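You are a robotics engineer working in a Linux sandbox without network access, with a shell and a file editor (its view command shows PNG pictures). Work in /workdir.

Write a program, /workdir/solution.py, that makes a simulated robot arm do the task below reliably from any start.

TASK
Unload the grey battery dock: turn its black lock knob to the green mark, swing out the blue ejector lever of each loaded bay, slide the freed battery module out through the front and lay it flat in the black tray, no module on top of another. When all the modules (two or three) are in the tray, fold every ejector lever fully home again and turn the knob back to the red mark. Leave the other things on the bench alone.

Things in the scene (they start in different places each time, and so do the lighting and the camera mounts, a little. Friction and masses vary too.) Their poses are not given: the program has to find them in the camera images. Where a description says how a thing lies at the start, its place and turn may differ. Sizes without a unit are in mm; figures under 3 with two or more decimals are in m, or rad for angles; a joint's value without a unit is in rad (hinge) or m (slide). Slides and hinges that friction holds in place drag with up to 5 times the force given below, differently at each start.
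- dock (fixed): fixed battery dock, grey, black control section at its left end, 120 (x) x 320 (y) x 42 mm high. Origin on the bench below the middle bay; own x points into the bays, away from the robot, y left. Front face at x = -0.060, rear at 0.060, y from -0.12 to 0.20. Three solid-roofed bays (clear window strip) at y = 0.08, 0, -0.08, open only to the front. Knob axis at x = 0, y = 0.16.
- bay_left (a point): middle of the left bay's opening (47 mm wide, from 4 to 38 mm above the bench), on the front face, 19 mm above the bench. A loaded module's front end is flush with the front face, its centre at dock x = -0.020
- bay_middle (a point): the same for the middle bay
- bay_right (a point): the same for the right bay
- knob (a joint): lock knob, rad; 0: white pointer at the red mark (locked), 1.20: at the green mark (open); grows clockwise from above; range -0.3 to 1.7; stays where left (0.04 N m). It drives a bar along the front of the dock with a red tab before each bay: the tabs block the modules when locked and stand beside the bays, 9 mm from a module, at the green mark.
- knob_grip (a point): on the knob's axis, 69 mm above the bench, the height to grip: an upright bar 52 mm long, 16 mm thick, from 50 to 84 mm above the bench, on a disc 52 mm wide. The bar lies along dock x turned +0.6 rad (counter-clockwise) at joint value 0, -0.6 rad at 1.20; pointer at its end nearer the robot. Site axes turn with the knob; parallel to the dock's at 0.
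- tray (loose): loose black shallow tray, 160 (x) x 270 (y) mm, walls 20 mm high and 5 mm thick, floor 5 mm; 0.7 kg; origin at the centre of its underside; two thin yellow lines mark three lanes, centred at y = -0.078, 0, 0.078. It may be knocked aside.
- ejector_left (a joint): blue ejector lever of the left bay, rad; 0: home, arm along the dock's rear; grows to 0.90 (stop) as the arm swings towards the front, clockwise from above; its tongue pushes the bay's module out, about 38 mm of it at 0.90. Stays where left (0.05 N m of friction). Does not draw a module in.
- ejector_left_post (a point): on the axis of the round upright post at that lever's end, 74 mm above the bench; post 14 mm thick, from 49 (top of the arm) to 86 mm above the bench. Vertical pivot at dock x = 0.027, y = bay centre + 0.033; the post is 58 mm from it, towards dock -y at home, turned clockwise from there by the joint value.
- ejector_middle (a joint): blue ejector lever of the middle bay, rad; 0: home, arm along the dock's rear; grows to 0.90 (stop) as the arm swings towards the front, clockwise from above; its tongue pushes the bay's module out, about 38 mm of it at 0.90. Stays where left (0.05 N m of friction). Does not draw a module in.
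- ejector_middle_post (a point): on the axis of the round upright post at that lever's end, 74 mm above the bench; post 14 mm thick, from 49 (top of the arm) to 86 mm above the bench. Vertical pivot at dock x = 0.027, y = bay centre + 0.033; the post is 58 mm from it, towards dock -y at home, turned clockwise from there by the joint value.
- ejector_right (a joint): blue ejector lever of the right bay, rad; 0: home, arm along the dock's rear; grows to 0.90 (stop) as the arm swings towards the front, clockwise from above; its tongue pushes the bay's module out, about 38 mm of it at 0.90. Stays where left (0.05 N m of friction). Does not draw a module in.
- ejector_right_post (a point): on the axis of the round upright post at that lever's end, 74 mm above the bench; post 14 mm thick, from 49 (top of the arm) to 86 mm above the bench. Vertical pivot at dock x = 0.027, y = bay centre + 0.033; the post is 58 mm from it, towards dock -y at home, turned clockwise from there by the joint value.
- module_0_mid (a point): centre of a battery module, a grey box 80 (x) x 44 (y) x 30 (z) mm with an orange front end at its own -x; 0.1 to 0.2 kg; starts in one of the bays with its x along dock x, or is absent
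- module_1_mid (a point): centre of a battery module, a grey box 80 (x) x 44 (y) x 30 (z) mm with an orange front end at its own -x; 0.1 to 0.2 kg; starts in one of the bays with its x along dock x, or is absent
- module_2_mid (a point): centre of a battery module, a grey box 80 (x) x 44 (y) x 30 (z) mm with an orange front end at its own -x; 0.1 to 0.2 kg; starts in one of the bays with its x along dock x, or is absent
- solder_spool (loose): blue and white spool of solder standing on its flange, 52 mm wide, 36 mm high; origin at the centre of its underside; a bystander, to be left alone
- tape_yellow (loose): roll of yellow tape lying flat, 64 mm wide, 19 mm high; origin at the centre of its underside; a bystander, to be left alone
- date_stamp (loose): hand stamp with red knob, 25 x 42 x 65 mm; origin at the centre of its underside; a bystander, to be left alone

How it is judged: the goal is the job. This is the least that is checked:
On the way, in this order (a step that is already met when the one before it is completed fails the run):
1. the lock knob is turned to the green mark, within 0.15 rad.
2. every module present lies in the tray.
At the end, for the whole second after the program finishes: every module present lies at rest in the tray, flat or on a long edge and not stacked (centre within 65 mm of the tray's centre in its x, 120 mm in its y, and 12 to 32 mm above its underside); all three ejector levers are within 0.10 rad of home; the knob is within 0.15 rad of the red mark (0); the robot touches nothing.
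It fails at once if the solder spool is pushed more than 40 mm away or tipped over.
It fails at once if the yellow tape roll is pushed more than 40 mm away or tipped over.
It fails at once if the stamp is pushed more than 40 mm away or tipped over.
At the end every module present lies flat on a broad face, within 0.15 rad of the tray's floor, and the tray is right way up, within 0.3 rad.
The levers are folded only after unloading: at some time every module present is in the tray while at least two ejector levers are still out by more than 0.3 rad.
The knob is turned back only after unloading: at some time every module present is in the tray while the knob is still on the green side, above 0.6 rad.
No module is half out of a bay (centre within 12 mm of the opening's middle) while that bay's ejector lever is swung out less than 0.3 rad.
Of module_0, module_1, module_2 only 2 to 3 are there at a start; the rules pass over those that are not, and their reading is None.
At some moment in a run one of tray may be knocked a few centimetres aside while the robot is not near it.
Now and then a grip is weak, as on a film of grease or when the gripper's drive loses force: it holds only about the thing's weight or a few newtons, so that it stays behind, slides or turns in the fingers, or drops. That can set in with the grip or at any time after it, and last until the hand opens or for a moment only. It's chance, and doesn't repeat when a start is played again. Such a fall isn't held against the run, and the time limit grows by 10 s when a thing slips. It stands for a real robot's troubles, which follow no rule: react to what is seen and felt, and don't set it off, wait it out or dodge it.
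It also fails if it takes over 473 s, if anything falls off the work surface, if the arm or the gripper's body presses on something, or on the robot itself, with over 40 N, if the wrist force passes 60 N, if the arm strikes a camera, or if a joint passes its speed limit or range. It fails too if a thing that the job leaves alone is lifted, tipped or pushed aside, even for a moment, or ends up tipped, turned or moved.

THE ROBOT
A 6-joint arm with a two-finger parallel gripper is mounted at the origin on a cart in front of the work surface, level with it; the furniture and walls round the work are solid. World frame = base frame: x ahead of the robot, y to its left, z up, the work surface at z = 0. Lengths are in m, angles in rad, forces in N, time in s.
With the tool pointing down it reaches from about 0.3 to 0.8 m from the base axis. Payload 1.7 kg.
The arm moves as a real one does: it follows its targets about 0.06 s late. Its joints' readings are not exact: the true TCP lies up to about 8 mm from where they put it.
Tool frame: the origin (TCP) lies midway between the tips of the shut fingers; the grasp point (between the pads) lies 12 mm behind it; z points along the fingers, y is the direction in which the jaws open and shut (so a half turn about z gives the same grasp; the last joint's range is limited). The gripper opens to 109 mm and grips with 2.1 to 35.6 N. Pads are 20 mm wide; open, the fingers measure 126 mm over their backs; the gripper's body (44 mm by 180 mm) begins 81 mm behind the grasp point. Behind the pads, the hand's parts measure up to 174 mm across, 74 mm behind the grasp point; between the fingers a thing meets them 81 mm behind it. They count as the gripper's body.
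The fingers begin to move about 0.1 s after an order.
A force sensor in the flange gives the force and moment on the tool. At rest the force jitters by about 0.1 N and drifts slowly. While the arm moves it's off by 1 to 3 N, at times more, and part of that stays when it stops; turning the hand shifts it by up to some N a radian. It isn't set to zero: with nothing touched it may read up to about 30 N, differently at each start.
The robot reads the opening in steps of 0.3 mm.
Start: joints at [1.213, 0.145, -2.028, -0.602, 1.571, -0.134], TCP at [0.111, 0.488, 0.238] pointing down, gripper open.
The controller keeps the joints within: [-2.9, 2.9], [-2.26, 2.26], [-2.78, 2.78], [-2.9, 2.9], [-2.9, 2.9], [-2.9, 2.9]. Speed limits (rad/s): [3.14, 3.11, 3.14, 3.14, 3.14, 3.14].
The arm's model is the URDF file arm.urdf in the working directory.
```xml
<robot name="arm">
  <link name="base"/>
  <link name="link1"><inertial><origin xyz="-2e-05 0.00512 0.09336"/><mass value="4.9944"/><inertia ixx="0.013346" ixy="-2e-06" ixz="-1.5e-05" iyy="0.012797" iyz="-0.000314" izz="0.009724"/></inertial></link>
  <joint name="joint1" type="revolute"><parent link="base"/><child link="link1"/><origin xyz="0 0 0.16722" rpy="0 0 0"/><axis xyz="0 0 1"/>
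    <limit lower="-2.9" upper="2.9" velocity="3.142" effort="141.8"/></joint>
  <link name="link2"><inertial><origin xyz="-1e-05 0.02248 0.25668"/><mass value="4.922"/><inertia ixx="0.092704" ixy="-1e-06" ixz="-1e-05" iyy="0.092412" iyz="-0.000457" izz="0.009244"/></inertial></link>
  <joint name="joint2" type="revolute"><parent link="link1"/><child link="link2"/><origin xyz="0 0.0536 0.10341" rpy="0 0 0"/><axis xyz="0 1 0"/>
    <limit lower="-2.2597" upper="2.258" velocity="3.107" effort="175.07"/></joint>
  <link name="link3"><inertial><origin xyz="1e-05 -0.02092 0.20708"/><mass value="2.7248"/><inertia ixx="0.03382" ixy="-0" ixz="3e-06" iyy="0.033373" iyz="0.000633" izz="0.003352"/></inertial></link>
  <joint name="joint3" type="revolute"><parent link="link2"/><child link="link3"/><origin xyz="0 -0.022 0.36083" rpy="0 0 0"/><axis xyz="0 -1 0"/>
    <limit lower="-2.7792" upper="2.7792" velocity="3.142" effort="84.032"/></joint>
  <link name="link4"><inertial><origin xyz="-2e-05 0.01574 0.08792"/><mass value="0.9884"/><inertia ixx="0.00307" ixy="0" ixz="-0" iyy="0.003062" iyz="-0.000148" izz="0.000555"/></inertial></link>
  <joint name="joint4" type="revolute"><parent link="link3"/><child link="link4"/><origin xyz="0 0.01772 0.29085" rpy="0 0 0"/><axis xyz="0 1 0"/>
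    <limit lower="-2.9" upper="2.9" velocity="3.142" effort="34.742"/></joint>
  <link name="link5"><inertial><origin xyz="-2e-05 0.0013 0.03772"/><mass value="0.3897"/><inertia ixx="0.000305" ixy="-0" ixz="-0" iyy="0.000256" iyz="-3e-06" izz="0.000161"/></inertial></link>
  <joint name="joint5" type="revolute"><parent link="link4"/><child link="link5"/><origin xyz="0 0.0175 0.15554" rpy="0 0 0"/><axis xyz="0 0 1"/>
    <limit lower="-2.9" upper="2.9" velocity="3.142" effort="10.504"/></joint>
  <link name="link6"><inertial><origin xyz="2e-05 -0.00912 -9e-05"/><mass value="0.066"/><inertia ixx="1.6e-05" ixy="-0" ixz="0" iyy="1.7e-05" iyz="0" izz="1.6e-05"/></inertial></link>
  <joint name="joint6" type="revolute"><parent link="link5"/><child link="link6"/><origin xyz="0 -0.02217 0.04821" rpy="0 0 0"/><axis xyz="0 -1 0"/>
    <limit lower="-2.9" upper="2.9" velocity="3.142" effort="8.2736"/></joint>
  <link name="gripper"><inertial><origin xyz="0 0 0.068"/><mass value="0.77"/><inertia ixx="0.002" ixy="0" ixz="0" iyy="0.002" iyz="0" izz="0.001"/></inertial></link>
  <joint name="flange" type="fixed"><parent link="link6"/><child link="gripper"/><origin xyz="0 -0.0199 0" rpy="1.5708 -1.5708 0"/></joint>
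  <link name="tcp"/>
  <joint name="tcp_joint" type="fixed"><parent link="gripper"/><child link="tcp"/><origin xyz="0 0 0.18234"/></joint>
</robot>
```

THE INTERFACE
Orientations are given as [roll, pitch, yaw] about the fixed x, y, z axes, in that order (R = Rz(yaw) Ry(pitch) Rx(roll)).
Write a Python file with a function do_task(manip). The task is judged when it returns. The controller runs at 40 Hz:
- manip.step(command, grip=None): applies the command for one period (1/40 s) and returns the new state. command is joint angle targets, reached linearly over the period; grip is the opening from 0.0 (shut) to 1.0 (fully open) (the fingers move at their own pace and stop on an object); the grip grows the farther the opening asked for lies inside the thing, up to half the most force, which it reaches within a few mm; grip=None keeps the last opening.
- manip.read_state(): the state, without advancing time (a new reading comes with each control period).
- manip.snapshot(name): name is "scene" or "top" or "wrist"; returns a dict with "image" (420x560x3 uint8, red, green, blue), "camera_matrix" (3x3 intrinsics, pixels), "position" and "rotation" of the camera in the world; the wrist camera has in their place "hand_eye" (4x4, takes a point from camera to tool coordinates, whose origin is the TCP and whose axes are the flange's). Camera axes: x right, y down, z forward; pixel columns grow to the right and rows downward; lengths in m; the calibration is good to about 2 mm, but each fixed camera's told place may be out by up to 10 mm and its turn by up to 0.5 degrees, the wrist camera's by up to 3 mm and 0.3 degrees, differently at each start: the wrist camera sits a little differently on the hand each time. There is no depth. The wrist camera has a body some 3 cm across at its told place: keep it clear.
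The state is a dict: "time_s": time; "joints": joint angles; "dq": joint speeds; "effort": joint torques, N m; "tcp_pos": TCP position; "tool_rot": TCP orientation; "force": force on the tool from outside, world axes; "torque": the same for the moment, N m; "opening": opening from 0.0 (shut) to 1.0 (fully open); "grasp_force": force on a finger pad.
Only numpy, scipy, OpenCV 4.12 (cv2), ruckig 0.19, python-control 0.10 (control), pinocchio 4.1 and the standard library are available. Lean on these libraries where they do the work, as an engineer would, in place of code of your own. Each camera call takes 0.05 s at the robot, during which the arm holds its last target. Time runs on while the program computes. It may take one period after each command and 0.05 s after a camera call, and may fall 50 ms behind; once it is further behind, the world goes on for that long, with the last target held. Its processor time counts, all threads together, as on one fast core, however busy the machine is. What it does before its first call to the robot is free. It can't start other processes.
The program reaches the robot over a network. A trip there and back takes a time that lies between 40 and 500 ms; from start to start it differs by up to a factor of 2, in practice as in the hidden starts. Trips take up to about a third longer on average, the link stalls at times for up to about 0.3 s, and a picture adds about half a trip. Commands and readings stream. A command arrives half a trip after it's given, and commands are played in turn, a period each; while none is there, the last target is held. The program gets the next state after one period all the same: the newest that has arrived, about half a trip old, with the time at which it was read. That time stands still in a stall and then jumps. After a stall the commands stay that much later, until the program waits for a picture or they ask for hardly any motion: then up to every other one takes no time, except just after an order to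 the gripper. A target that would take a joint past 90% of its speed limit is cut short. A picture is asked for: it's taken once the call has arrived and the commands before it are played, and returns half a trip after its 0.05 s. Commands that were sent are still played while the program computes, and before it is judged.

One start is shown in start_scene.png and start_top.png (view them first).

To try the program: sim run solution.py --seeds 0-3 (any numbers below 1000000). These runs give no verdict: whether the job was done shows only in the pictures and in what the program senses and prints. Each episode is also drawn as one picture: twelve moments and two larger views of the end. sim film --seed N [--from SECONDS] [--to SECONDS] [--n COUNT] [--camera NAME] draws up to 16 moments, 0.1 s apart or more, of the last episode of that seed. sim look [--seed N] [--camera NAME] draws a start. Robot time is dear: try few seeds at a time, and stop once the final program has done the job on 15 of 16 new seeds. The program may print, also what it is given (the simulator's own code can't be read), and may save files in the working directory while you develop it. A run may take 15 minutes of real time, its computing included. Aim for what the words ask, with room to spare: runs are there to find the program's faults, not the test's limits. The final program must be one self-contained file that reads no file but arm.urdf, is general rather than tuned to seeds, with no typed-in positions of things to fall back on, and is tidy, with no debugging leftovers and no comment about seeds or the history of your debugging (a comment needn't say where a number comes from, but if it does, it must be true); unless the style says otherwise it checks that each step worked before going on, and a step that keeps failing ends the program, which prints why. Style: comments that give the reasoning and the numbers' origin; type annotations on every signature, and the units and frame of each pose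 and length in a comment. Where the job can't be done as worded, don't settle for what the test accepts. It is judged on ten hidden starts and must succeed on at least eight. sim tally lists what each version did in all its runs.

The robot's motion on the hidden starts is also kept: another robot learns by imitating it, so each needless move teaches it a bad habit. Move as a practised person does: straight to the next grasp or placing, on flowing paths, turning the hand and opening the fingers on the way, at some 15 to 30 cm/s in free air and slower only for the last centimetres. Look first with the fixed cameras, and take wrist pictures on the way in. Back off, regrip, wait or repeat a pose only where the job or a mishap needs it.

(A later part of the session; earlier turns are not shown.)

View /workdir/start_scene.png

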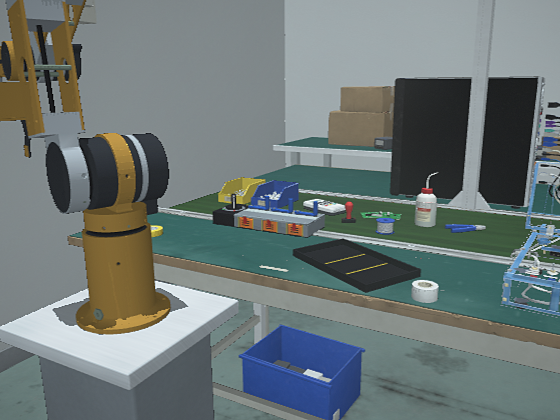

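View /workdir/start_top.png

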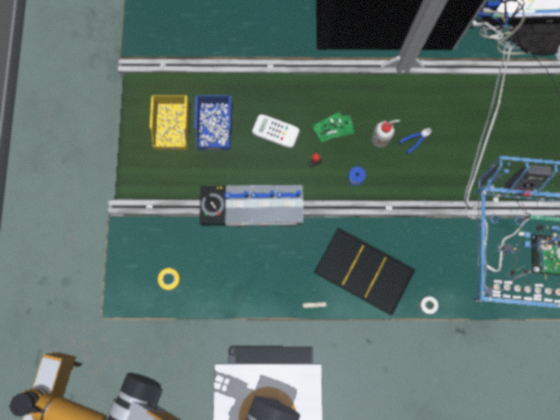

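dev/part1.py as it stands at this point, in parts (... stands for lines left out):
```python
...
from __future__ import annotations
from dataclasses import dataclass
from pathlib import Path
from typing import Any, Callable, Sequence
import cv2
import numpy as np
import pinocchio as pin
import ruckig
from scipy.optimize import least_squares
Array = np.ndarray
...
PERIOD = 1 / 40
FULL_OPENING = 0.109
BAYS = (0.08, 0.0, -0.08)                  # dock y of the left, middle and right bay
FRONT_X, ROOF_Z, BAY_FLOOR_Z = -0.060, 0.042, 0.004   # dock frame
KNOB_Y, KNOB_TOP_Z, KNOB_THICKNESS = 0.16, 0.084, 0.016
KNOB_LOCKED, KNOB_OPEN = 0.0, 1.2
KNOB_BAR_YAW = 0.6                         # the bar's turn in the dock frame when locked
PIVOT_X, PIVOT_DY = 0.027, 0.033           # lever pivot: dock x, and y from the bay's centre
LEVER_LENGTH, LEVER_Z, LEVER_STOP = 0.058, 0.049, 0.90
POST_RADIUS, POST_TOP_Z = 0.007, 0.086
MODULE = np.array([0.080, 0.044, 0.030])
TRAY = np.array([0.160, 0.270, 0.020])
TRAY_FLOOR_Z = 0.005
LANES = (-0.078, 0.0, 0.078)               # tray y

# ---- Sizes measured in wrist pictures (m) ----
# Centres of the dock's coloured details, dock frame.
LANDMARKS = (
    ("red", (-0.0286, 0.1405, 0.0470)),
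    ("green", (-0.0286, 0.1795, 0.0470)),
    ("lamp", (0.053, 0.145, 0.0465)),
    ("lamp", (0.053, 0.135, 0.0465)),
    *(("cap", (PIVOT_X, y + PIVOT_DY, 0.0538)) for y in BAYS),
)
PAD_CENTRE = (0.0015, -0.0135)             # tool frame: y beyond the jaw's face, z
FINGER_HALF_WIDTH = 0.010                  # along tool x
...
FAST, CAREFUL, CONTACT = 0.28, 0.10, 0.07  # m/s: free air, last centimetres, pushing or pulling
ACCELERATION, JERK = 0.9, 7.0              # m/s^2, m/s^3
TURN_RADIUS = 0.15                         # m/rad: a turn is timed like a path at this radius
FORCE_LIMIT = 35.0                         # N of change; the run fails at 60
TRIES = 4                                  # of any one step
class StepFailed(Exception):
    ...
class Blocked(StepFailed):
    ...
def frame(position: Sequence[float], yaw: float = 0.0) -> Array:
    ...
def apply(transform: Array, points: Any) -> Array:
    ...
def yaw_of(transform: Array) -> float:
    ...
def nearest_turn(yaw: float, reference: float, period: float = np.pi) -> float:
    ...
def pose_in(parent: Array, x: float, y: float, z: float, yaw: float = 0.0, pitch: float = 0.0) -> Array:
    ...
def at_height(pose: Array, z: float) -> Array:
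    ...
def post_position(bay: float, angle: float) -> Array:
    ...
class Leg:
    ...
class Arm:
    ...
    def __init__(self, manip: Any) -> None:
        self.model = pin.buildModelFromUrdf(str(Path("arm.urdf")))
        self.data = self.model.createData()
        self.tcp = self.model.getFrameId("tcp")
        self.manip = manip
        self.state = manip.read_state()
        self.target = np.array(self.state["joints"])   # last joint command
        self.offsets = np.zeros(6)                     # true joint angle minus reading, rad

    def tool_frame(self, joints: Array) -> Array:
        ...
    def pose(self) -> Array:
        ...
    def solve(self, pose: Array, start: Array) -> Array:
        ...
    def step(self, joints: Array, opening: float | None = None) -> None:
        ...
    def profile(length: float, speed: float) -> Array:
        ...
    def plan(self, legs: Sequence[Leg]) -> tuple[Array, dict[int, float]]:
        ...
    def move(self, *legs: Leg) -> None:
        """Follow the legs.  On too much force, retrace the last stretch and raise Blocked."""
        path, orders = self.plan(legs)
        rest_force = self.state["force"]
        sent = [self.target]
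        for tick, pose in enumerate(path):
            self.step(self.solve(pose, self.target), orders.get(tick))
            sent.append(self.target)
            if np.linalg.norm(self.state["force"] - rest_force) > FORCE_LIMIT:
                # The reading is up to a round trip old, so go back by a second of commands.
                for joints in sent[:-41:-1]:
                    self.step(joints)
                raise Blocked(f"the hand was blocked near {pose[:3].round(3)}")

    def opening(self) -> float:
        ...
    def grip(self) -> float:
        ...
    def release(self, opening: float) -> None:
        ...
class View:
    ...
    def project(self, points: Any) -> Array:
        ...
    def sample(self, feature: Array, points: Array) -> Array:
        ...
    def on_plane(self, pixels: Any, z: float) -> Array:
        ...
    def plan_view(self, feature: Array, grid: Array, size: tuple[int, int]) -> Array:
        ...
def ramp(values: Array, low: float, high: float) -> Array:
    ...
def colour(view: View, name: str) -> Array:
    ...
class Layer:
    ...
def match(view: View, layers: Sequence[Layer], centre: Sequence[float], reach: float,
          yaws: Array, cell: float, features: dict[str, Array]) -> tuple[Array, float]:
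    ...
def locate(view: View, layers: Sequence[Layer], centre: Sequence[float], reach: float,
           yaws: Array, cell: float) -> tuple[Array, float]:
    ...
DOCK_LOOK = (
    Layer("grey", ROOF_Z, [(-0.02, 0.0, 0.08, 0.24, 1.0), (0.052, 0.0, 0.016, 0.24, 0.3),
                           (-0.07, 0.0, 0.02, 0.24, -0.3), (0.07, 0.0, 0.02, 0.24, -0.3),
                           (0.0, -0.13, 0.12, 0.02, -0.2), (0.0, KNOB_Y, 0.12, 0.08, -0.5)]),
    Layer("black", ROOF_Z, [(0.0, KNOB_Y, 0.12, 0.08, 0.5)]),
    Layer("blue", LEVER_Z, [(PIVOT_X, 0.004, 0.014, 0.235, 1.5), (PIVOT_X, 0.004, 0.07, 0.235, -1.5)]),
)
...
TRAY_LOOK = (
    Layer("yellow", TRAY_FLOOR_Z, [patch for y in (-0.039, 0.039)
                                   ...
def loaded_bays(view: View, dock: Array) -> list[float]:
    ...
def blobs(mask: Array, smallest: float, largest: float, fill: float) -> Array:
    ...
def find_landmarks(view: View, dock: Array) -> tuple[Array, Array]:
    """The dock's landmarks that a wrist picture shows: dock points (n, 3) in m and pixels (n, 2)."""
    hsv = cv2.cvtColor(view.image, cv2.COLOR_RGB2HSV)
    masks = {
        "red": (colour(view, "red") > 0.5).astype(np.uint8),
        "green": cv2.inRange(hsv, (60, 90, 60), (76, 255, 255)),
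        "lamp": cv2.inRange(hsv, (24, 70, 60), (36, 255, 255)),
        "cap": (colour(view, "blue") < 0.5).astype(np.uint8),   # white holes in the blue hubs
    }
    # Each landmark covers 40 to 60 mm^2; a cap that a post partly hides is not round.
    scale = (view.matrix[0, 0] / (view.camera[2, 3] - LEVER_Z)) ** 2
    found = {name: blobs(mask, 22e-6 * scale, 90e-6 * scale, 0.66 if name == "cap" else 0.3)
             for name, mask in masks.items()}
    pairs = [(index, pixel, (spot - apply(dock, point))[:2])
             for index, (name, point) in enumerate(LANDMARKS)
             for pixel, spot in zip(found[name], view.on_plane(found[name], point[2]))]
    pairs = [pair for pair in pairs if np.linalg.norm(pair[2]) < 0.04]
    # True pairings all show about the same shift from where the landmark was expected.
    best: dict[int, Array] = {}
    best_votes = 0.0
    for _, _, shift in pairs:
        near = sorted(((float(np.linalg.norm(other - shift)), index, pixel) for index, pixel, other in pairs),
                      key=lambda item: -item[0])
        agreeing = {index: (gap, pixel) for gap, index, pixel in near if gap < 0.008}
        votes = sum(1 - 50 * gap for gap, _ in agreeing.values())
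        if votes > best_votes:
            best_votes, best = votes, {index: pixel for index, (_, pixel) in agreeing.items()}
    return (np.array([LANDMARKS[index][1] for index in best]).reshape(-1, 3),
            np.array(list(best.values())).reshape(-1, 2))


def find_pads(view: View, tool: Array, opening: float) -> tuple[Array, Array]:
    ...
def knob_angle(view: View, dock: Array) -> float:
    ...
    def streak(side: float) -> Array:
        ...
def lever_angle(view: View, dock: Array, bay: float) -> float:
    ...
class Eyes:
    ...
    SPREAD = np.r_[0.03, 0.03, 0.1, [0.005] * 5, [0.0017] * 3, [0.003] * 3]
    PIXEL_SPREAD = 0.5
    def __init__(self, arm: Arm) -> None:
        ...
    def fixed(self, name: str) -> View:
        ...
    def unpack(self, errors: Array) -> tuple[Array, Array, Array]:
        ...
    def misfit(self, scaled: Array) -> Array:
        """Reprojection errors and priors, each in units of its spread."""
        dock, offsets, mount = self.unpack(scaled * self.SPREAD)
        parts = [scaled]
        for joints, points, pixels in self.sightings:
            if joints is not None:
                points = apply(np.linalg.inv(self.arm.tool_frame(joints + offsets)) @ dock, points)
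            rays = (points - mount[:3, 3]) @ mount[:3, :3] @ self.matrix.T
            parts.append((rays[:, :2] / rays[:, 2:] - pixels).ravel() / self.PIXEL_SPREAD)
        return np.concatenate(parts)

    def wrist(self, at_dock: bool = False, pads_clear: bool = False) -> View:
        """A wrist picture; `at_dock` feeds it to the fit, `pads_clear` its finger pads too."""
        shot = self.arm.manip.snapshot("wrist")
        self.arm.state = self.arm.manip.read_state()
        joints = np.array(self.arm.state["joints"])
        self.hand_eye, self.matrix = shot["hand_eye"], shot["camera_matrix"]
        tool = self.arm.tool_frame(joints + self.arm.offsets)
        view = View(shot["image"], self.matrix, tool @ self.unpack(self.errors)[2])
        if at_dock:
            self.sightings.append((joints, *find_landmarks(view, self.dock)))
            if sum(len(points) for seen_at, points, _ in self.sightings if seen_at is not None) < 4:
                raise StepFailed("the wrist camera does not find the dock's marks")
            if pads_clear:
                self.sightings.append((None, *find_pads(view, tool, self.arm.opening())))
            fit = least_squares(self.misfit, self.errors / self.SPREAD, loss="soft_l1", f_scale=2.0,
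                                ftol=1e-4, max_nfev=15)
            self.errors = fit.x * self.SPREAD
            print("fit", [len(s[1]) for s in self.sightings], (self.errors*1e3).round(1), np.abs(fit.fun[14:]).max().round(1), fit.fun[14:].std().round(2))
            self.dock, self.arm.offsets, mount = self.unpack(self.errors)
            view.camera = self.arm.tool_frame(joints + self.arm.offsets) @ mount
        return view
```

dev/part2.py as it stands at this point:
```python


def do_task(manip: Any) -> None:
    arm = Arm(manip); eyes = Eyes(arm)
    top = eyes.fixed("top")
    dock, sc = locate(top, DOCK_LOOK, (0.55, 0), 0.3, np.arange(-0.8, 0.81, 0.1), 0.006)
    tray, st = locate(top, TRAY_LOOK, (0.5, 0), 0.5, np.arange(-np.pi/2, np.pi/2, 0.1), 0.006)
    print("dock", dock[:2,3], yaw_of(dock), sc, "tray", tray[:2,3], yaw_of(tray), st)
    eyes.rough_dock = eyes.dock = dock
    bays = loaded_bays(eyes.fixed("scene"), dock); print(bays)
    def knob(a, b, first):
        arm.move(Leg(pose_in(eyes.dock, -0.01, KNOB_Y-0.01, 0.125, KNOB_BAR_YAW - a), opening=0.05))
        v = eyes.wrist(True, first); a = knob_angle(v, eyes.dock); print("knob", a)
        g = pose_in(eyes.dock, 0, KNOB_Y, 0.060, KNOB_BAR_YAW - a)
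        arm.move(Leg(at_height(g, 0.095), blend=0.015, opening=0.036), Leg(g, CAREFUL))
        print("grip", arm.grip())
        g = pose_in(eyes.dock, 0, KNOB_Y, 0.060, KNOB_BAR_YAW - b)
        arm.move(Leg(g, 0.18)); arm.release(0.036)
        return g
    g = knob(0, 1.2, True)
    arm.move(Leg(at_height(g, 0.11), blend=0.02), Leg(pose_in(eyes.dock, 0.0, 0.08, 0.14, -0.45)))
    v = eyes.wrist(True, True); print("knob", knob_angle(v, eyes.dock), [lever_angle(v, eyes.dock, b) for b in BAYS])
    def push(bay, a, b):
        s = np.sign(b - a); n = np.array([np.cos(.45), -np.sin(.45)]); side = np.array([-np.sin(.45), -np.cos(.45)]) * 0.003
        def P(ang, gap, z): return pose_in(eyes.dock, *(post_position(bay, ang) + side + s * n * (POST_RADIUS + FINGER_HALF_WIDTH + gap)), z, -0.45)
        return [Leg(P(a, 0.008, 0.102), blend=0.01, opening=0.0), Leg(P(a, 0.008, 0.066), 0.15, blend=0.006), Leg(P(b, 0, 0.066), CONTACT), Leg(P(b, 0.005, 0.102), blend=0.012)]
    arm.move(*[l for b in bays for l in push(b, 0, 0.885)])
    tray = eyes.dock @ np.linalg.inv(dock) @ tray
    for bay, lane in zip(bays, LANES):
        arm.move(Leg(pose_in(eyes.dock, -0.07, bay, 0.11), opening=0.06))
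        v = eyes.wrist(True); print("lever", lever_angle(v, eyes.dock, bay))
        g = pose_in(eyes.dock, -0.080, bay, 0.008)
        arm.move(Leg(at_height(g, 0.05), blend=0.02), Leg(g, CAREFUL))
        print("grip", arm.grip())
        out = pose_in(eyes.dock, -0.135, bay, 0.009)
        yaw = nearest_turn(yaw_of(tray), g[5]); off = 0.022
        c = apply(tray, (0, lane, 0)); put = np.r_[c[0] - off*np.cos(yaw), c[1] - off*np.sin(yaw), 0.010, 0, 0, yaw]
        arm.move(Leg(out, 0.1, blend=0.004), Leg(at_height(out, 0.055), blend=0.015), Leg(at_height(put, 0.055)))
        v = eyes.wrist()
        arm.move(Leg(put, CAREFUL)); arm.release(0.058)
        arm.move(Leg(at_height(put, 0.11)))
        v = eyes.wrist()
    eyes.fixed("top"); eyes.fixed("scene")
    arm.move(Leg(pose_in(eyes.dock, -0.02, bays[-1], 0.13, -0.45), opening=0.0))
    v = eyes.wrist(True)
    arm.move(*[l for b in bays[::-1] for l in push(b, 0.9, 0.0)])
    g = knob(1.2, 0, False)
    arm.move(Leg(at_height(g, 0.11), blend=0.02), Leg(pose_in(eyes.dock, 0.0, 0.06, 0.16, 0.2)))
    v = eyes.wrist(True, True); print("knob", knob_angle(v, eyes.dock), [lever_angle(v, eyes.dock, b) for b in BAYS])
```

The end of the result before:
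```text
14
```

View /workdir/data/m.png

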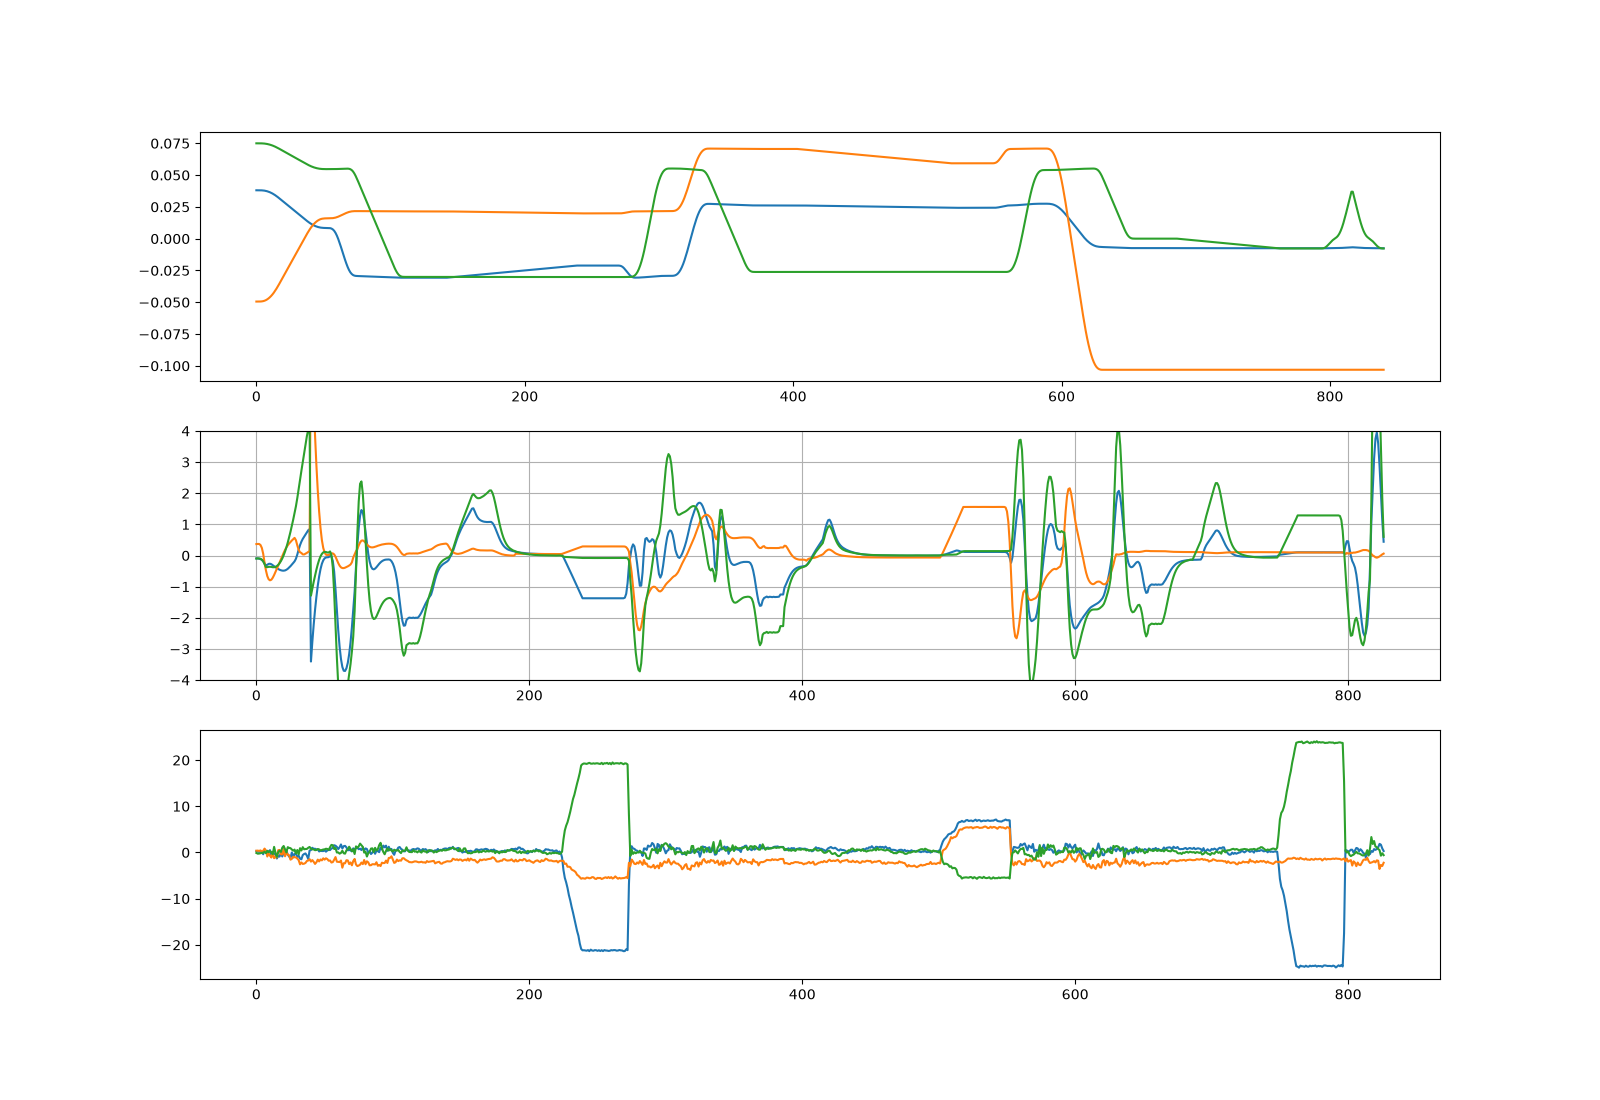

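```bash
cd /workdir; python3 - <<'E'
s=open('dev/part1.py').read()
s=s.replace('(-0.0286, 0.1405, 0.0470)','(-0.0287, 0.1404, 0.0428)').replace('(-0.0286, 0.1795, 0.0470)','(-0.0287, 0.1796, 0.0428)').replace('0.0465','0.0425').replace('0.0538','0.050').replace('-0.0135','-0.0175')
s=s.replace("""            parts.append((rays[:, :2] / rays[:, 2:] - pixels).ravel() / self.PIXEL_SPREAD)
""","""            error = rays[:, :2] / rays[:, 2:] - pixels
            if joints is not None:
                # Play in the joints shifts a whole picture by a pixel or two, so a shift common
                # to all its points counts for less than their differences do.
                error -= 0.75 * error.mean(axis=0)
            parts.append(error.ravel() / self.PIXEL_SPREAD)
""")
s=s.replace("            self.sightings.append((joints, *find_landmarks(view, self.dock)))\n","            points, pixels = find_landmarks(view, self.dock)\n            if len(points) > 1:\n                self.sightings.append((joints, points, pixels))\n")
s=s.replace("(60, 90, 60), (76","(60, 90, 40), (76")
s=s.replace("        rest_force = self.state[\"force\"]\n","").replace("- rest_force)","- self.free_force)").replace("        self.offsets = np.zeros(6) ","        self.free_force = self.state[\"force\"]          # the reading with nothing touched, N\n        self.offsets = np.zeros(6) ")
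s=s.replace("        joints = np.array(self.arm.state[\"joints\"])\n","        self.arm.free_force = self.arm.state[\"force\"]\n        joints = np.array(self.arm.state[\"joints\"])\n")
open('dev/part1.py','w').write(s)
s=open('dev/part2.py').read()
s=s.replace("pose_in(eyes.dock, -0.01, KNOB_Y-0.01, 0.125, KNOB_BAR_YAW - a), opening=0.05","pose_in(eyes.dock, -0.06, 0.11, 0.14, 0.2 if first else -0.3), opening=0.06 if first else 0.036")
s=s.replace("0.0, 0.08, 0.14, -0.45","-0.03, 0.09, 0.125, -0.45").replace("0.0, 0.06, 0.16, 0.2","-0.06, 0.07, 0.16, 0.2")
s=s.replace("Leg(at_height(g, 0.095), blend=0.015","Leg(at_height(g, 0.1), blend=0.02")
s=s.replace("arm.move(Leg(put, CAREFUL))","arm.move(Leg(at_height(put,.02), CAREFUL,blend=.005),Leg(put,0.03))")
open('dev/part2.py','w').write(s)
E
cat dev/part1.py dev/part2.py > dev/cur.py; cat dev/cur.py dev/rec.py > dev/run.py; sim run dev/run.py --seeds 0-2
```

```text
seed 0: ran (48.62 s, 0.15 s of it while the program computed)
  peaks (forces smoothed over 0.04 s; joint_speed as a share of its limit): {'wrist_N': 19.22, 'joint_speed': 0.4}
  printed:
    dock [ 0.64490763 -0.00495399] -0.20000000000000018 2.3361330032348633 tray [ 0.43195063 -0.24405062] -1.5457963267948962 2.033745527267456
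    orange [0.67 0.63 0.  ] 0.024 -0.008
    [0.08, 0.0]
    fit [6, 2] [-5.2  0.6 12.  -4.7  3.3 -1.9  0.1  0.   1.1 -1.2  0.1  0.4  0.7  0.7] 0.5 0.23
    knob -0.057499999999999774
    grip 0.016153603603603604
    fit [6, 2, 5, 2] [-4.4  0.3 14.7 -4.   3.5 -2.2 -0.9 -0.7  1.  -1.5  0.1 -0.5  1.2 -0.1] 0.8 0.39
    knob 1.2100000000000013 [0.005000000000000171, 0.01500000000000018, 0.0400000000000002]
    fit [6, 2, 5, 2, 7] [-4.1 -0.6 14.2 -3.5  3.9 -2.7 -3.8 -0.2  0.9 -1.6  0.1 -1.2  1.8 -0.1] 3.3 0.63
    lever 0.897500000000001
    grip 0.04417516087516087
    fit [6, 2, 5, 2, 7, 7] [-4.7  0.1  8.4 -3.2  4.6 -2.6 -0.5  4.7  0.8 -1.5  0.  -1.2  2.   1.1] 3.3 0.65
    lever 0.8875000000000011
    grip 0.04417516087516087
    fit [6, 2, 5, 2, 7, 7, 7] [-4.6 -0.1  8.3 -3.1  4.5 -2.9 -1.1  5.1  0.7 -1.5  0.  -1.2  2.6  1.2] 3.3 0.71
    fit [6, 2, 5, 2, 7, 7, 7, 6] [-4.5 -0.2  8.2 -2.9  4.6 -3.2 -1.2  5.3  0.7 -1.5  0.  -1.3  2.7  1.2] 3.8 0.78
    knob 1.177500000000001
    grip 0.016153603603603604
    fit [6, 2, 5, 2, 7, 7, 7, 6, 6, 2] [-4.4 -0.1  8.  -3.   5.1 -2.8 -1.   5.   0.7 -1.5  0.2 -1.4  2.8  1.3] 3.9 0.74
    knob -0.007499999999999729 [0.02750000000000019, 0.04000000000000021, 0.0375000000000002]
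    rec 306845
seed 1: ran (48.48 s, 0.18 s of it while the program computed)
  peaks (forces smoothed over 0.04 s; joint_speed as a share of its limit): {'wrist_N': 19.06, 'joint_speed': 0.38}
  printed:
    dock [0.62782606 0.06883438] 0.17499999999999974 2.3457963466644287 tray [ 0.47075999 -0.21441877] -0.09579632679489525 1.9268239736557007
    orange [0.82 0.77 0.  ] 0.024 -0.018000000000000002
    [0.08, 0.0]
    fit [6, 2] [  4.5 -12.2  10.2  -4.6   3.2  -1.9   0.4   0.    0.7   1.4  -0.2  -0.6
       0.5  -0.2] 0.6 0.2
    knob 0.15750000000000042
    grip 0.016153603603603604
    fit [6, 2, 5, 2] [  5.2 -12.2  12.2  -4.2   3.4  -2.1   0.2  -0.7   0.7   1.3  -0.3  -0.8
       0.7  -0.9] 1.1 0.41
    knob 1.1950000000000014 [-0.00749999999999984, 0.005000000000000171, 0.0025000000000001688]
    fit [6, 2, 5, 2, 7] [  5.6 -12.8  14.2  -3.1   3.9  -2.6  -1.9  -1.3   0.6   1.3  -0.2  -1.1
       0.7  -1.1] 3.5 0.71
    lever 0.897500000000001
    grip 0.04417516087516087
    fit [6, 2, 5, 2, 7, 7] [  4.7 -11.3   8.2  -3.9   3.7  -1.4   3.3   2.9   0.7   1.4  -0.3  -0.5
       0.6   0. ] 3.8 0.82
    lever 0.8925000000000011
    grip 0.04384549549549549
    fit [6, 2, 5, 2, 7, 7, 7] [  4.9 -11.6   7.8  -3.4   3.7  -2.3   2.6   3.3   0.5   1.4  -0.3  -0.5
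       1.6   0.1] 3.9 0.88
    fit [6, 2, 5, 2, 7, 7, 7, 6] [  4.7 -11.6   6.5  -3.8   3.1  -2.1   3.2   4.6   0.5   1.3  -0.4  -1.3
       1.8   0.3] 4.4 0.96
    knob 1.1950000000000014
    grip 0.015823938223938225
    fit [6, 2, 5, 2, 7, 7, 7, 6, 6, 2] [  5.1 -11.5   6.7  -3.3   3.9  -2.7   3.8   4.7   0.5   1.3  -0.2  -1.7
       2.   -0.1] 4.3 0.91
    knob 0.010000000000000286 [0.02500000000000019, 0.05000000000000022, 0.040000000000000195]
    rec 301674
seed 2: ran (49.37 s, 0.19 s of it while the program computed)
  peaks (forces smoothed over 0.04 s; joint_speed as a share of its limit): {'wrist_N': 21.23, 'joint_speed': 0.37}
  printed:
    dock [0.63393219 0.00130119] -0.17500000000000018 2.3297691345214844 tray [ 0.47311031 -0.41290791] 0.17920367320510505 1.9270373582839966
    orange [0.   0.77 0.77] 0.016 0.01
    [0.0, -0.08]
    fit [6, 2] [-8.8 -4.3 13.2 -5.4  3.7 -2.   0.5  0.   1.3 -0.8 -0.5  0.8  0.6 -0.2] 0.5 0.18
    knob -0.009999999999999731
    grip 0.015823938223938225
    fit [6, 2, 5, 2] [-7.9 -4.1 17.3 -4.9  3.9 -2.1  0.3 -0.7  1.4 -0.9 -0.5  0.7  1.1 -1.5] 2.0 0.54
    knob 1.2225000000000013 [0.010000000000000175, 0.007500000000000173, 0.017500000000000182]
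    fit [6, 2, 5, 2, 7] [-8.5 -3.5 18.1 -5.1  4.2 -0.2  2.  -0.8  1.6 -0.8 -0.5  1.3 -0.4 -1.4] 2.0 0.57
    lever 0.895000000000001
    grip 0.04417516087516087
    fit [6, 2, 5, 2, 7, 2] [-8.1 -3.6 19.1 -4.7  4.7 -0.4  1.2 -1.6  1.6 -0.8 -0.4  1.3 -0.5 -1.7] 2.0 0.58
    lever 0.8925000000000011
    grip 0.04417516087516087
    fit [6, 2, 5, 2, 7, 2, 4] [-8.4 -3.7 17.2 -4.8  4.3 -0.7  1.1 -0.4  1.6 -0.8 -0.4  1.5 -0.4 -1.3] 2.0 0.59
    fit [6, 2, 5, 2, 7, 2, 4, 5] [-8.1 -3.7 17.4 -4.2  4.8 -1.1  1.  -0.6  1.6 -0.8 -0.4  1.6 -0.5 -1.3] 3.8 0.74
    knob 1.1850000000000014
    grip 0.016153603603603604
    fit [6, 2, 5, 2, 7, 2, 4, 5, 6, 2] [-7.8 -3.7 17.3 -4.1  5.7 -0.8  0.9 -0.8  1.5 -0.8 -0.3  1.4 -0.3 -1.2] 3.9 0.69
    knob -0.004999999999999727 [0.02500000000000019, 0.0375000000000002, 0.020000000000000184]
    rec 291453
seed 0 drawn, picture: /workdir/pics/film_8_0.png
seed 1 drawn, picture: /workdir/pics/film_8_1.png
seed 2 drawn, picture: /workdir/pics/film_8_2.png
3 run
```

View /workdir/pics/film_8_0.png

```bash
cd /workdir; cat > dev/show.py <<'E'
import pickle,cv2,numpy as np,sys
w=[]
for a in sys.argv[1:]:
    k,_,idx=a.partition(':'); p,l=pickle.load(open(f'/workdir/data/r_{k}.pkl','rb'))
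    for i in (map(int,idx.split(',')) if idx else range(len(p))):
        im=p[i]['image'][...,::-1].copy(); cv2.putText(im,f"{k}:{i} t={p[i]['state']['time_s']:.1f}",(5,410),0,.6,(255,255,255),1); w.append(im)
n=3 if len(w)<=12 else 4
while len(w)%n: w.append(w[0]*0)
cv2.imwrite('/workdir/data/m.png',np.vstack([np.hstack(w[i:i+n]) for i in range(0,len(w),n)]))
E
cat > dev/plot.py <<'E'
import pickle,numpy as np,sys
import matplotlib; matplotlib.use('Agg'); import matplotlib.pyplot as plt
fig,ax=plt.subplots(2*len(sys.argv[1:]),1,figsize=(18,6*len(sys.argv[1:])))
for i,k in enumerate(sys.argv[1:]):
    p,l=pickle.load(open(f'/workdir/data/r_{k}.pkl','rb'))
    t=[x[2]['time_s'] for x in l]; m=np.array([x[2]['tcp_pos'] for x in l]); f=np.array([x[2]['force'] for x in l])
    ax[2*i].plot(t,m[:,2],t,[x[2]['opening']*.109 for x in l],t,[x[2]['grasp_force']/200 for x in l],t[1:],np.linalg.norm(np.diff(m,axis=0),axis=1)*20,lw=.8); ax[2*i].set_ylim(0,.17); ax[2*i].grid()
    ax[2*i+1].plot(t,f-p[2]['state']['force'],lw=.8); ax[2*i+1].grid()
plt.tight_layout(); plt.savefig('/workdir/data/z.png')
E
python3 dev/show.py 306845:2,3,4,5,6,7,8,9,12,13,14 291453:8; python3 dev/plot.py 306845 291453
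```

View /workdir/data/m.png

View /workdir/data/z.png

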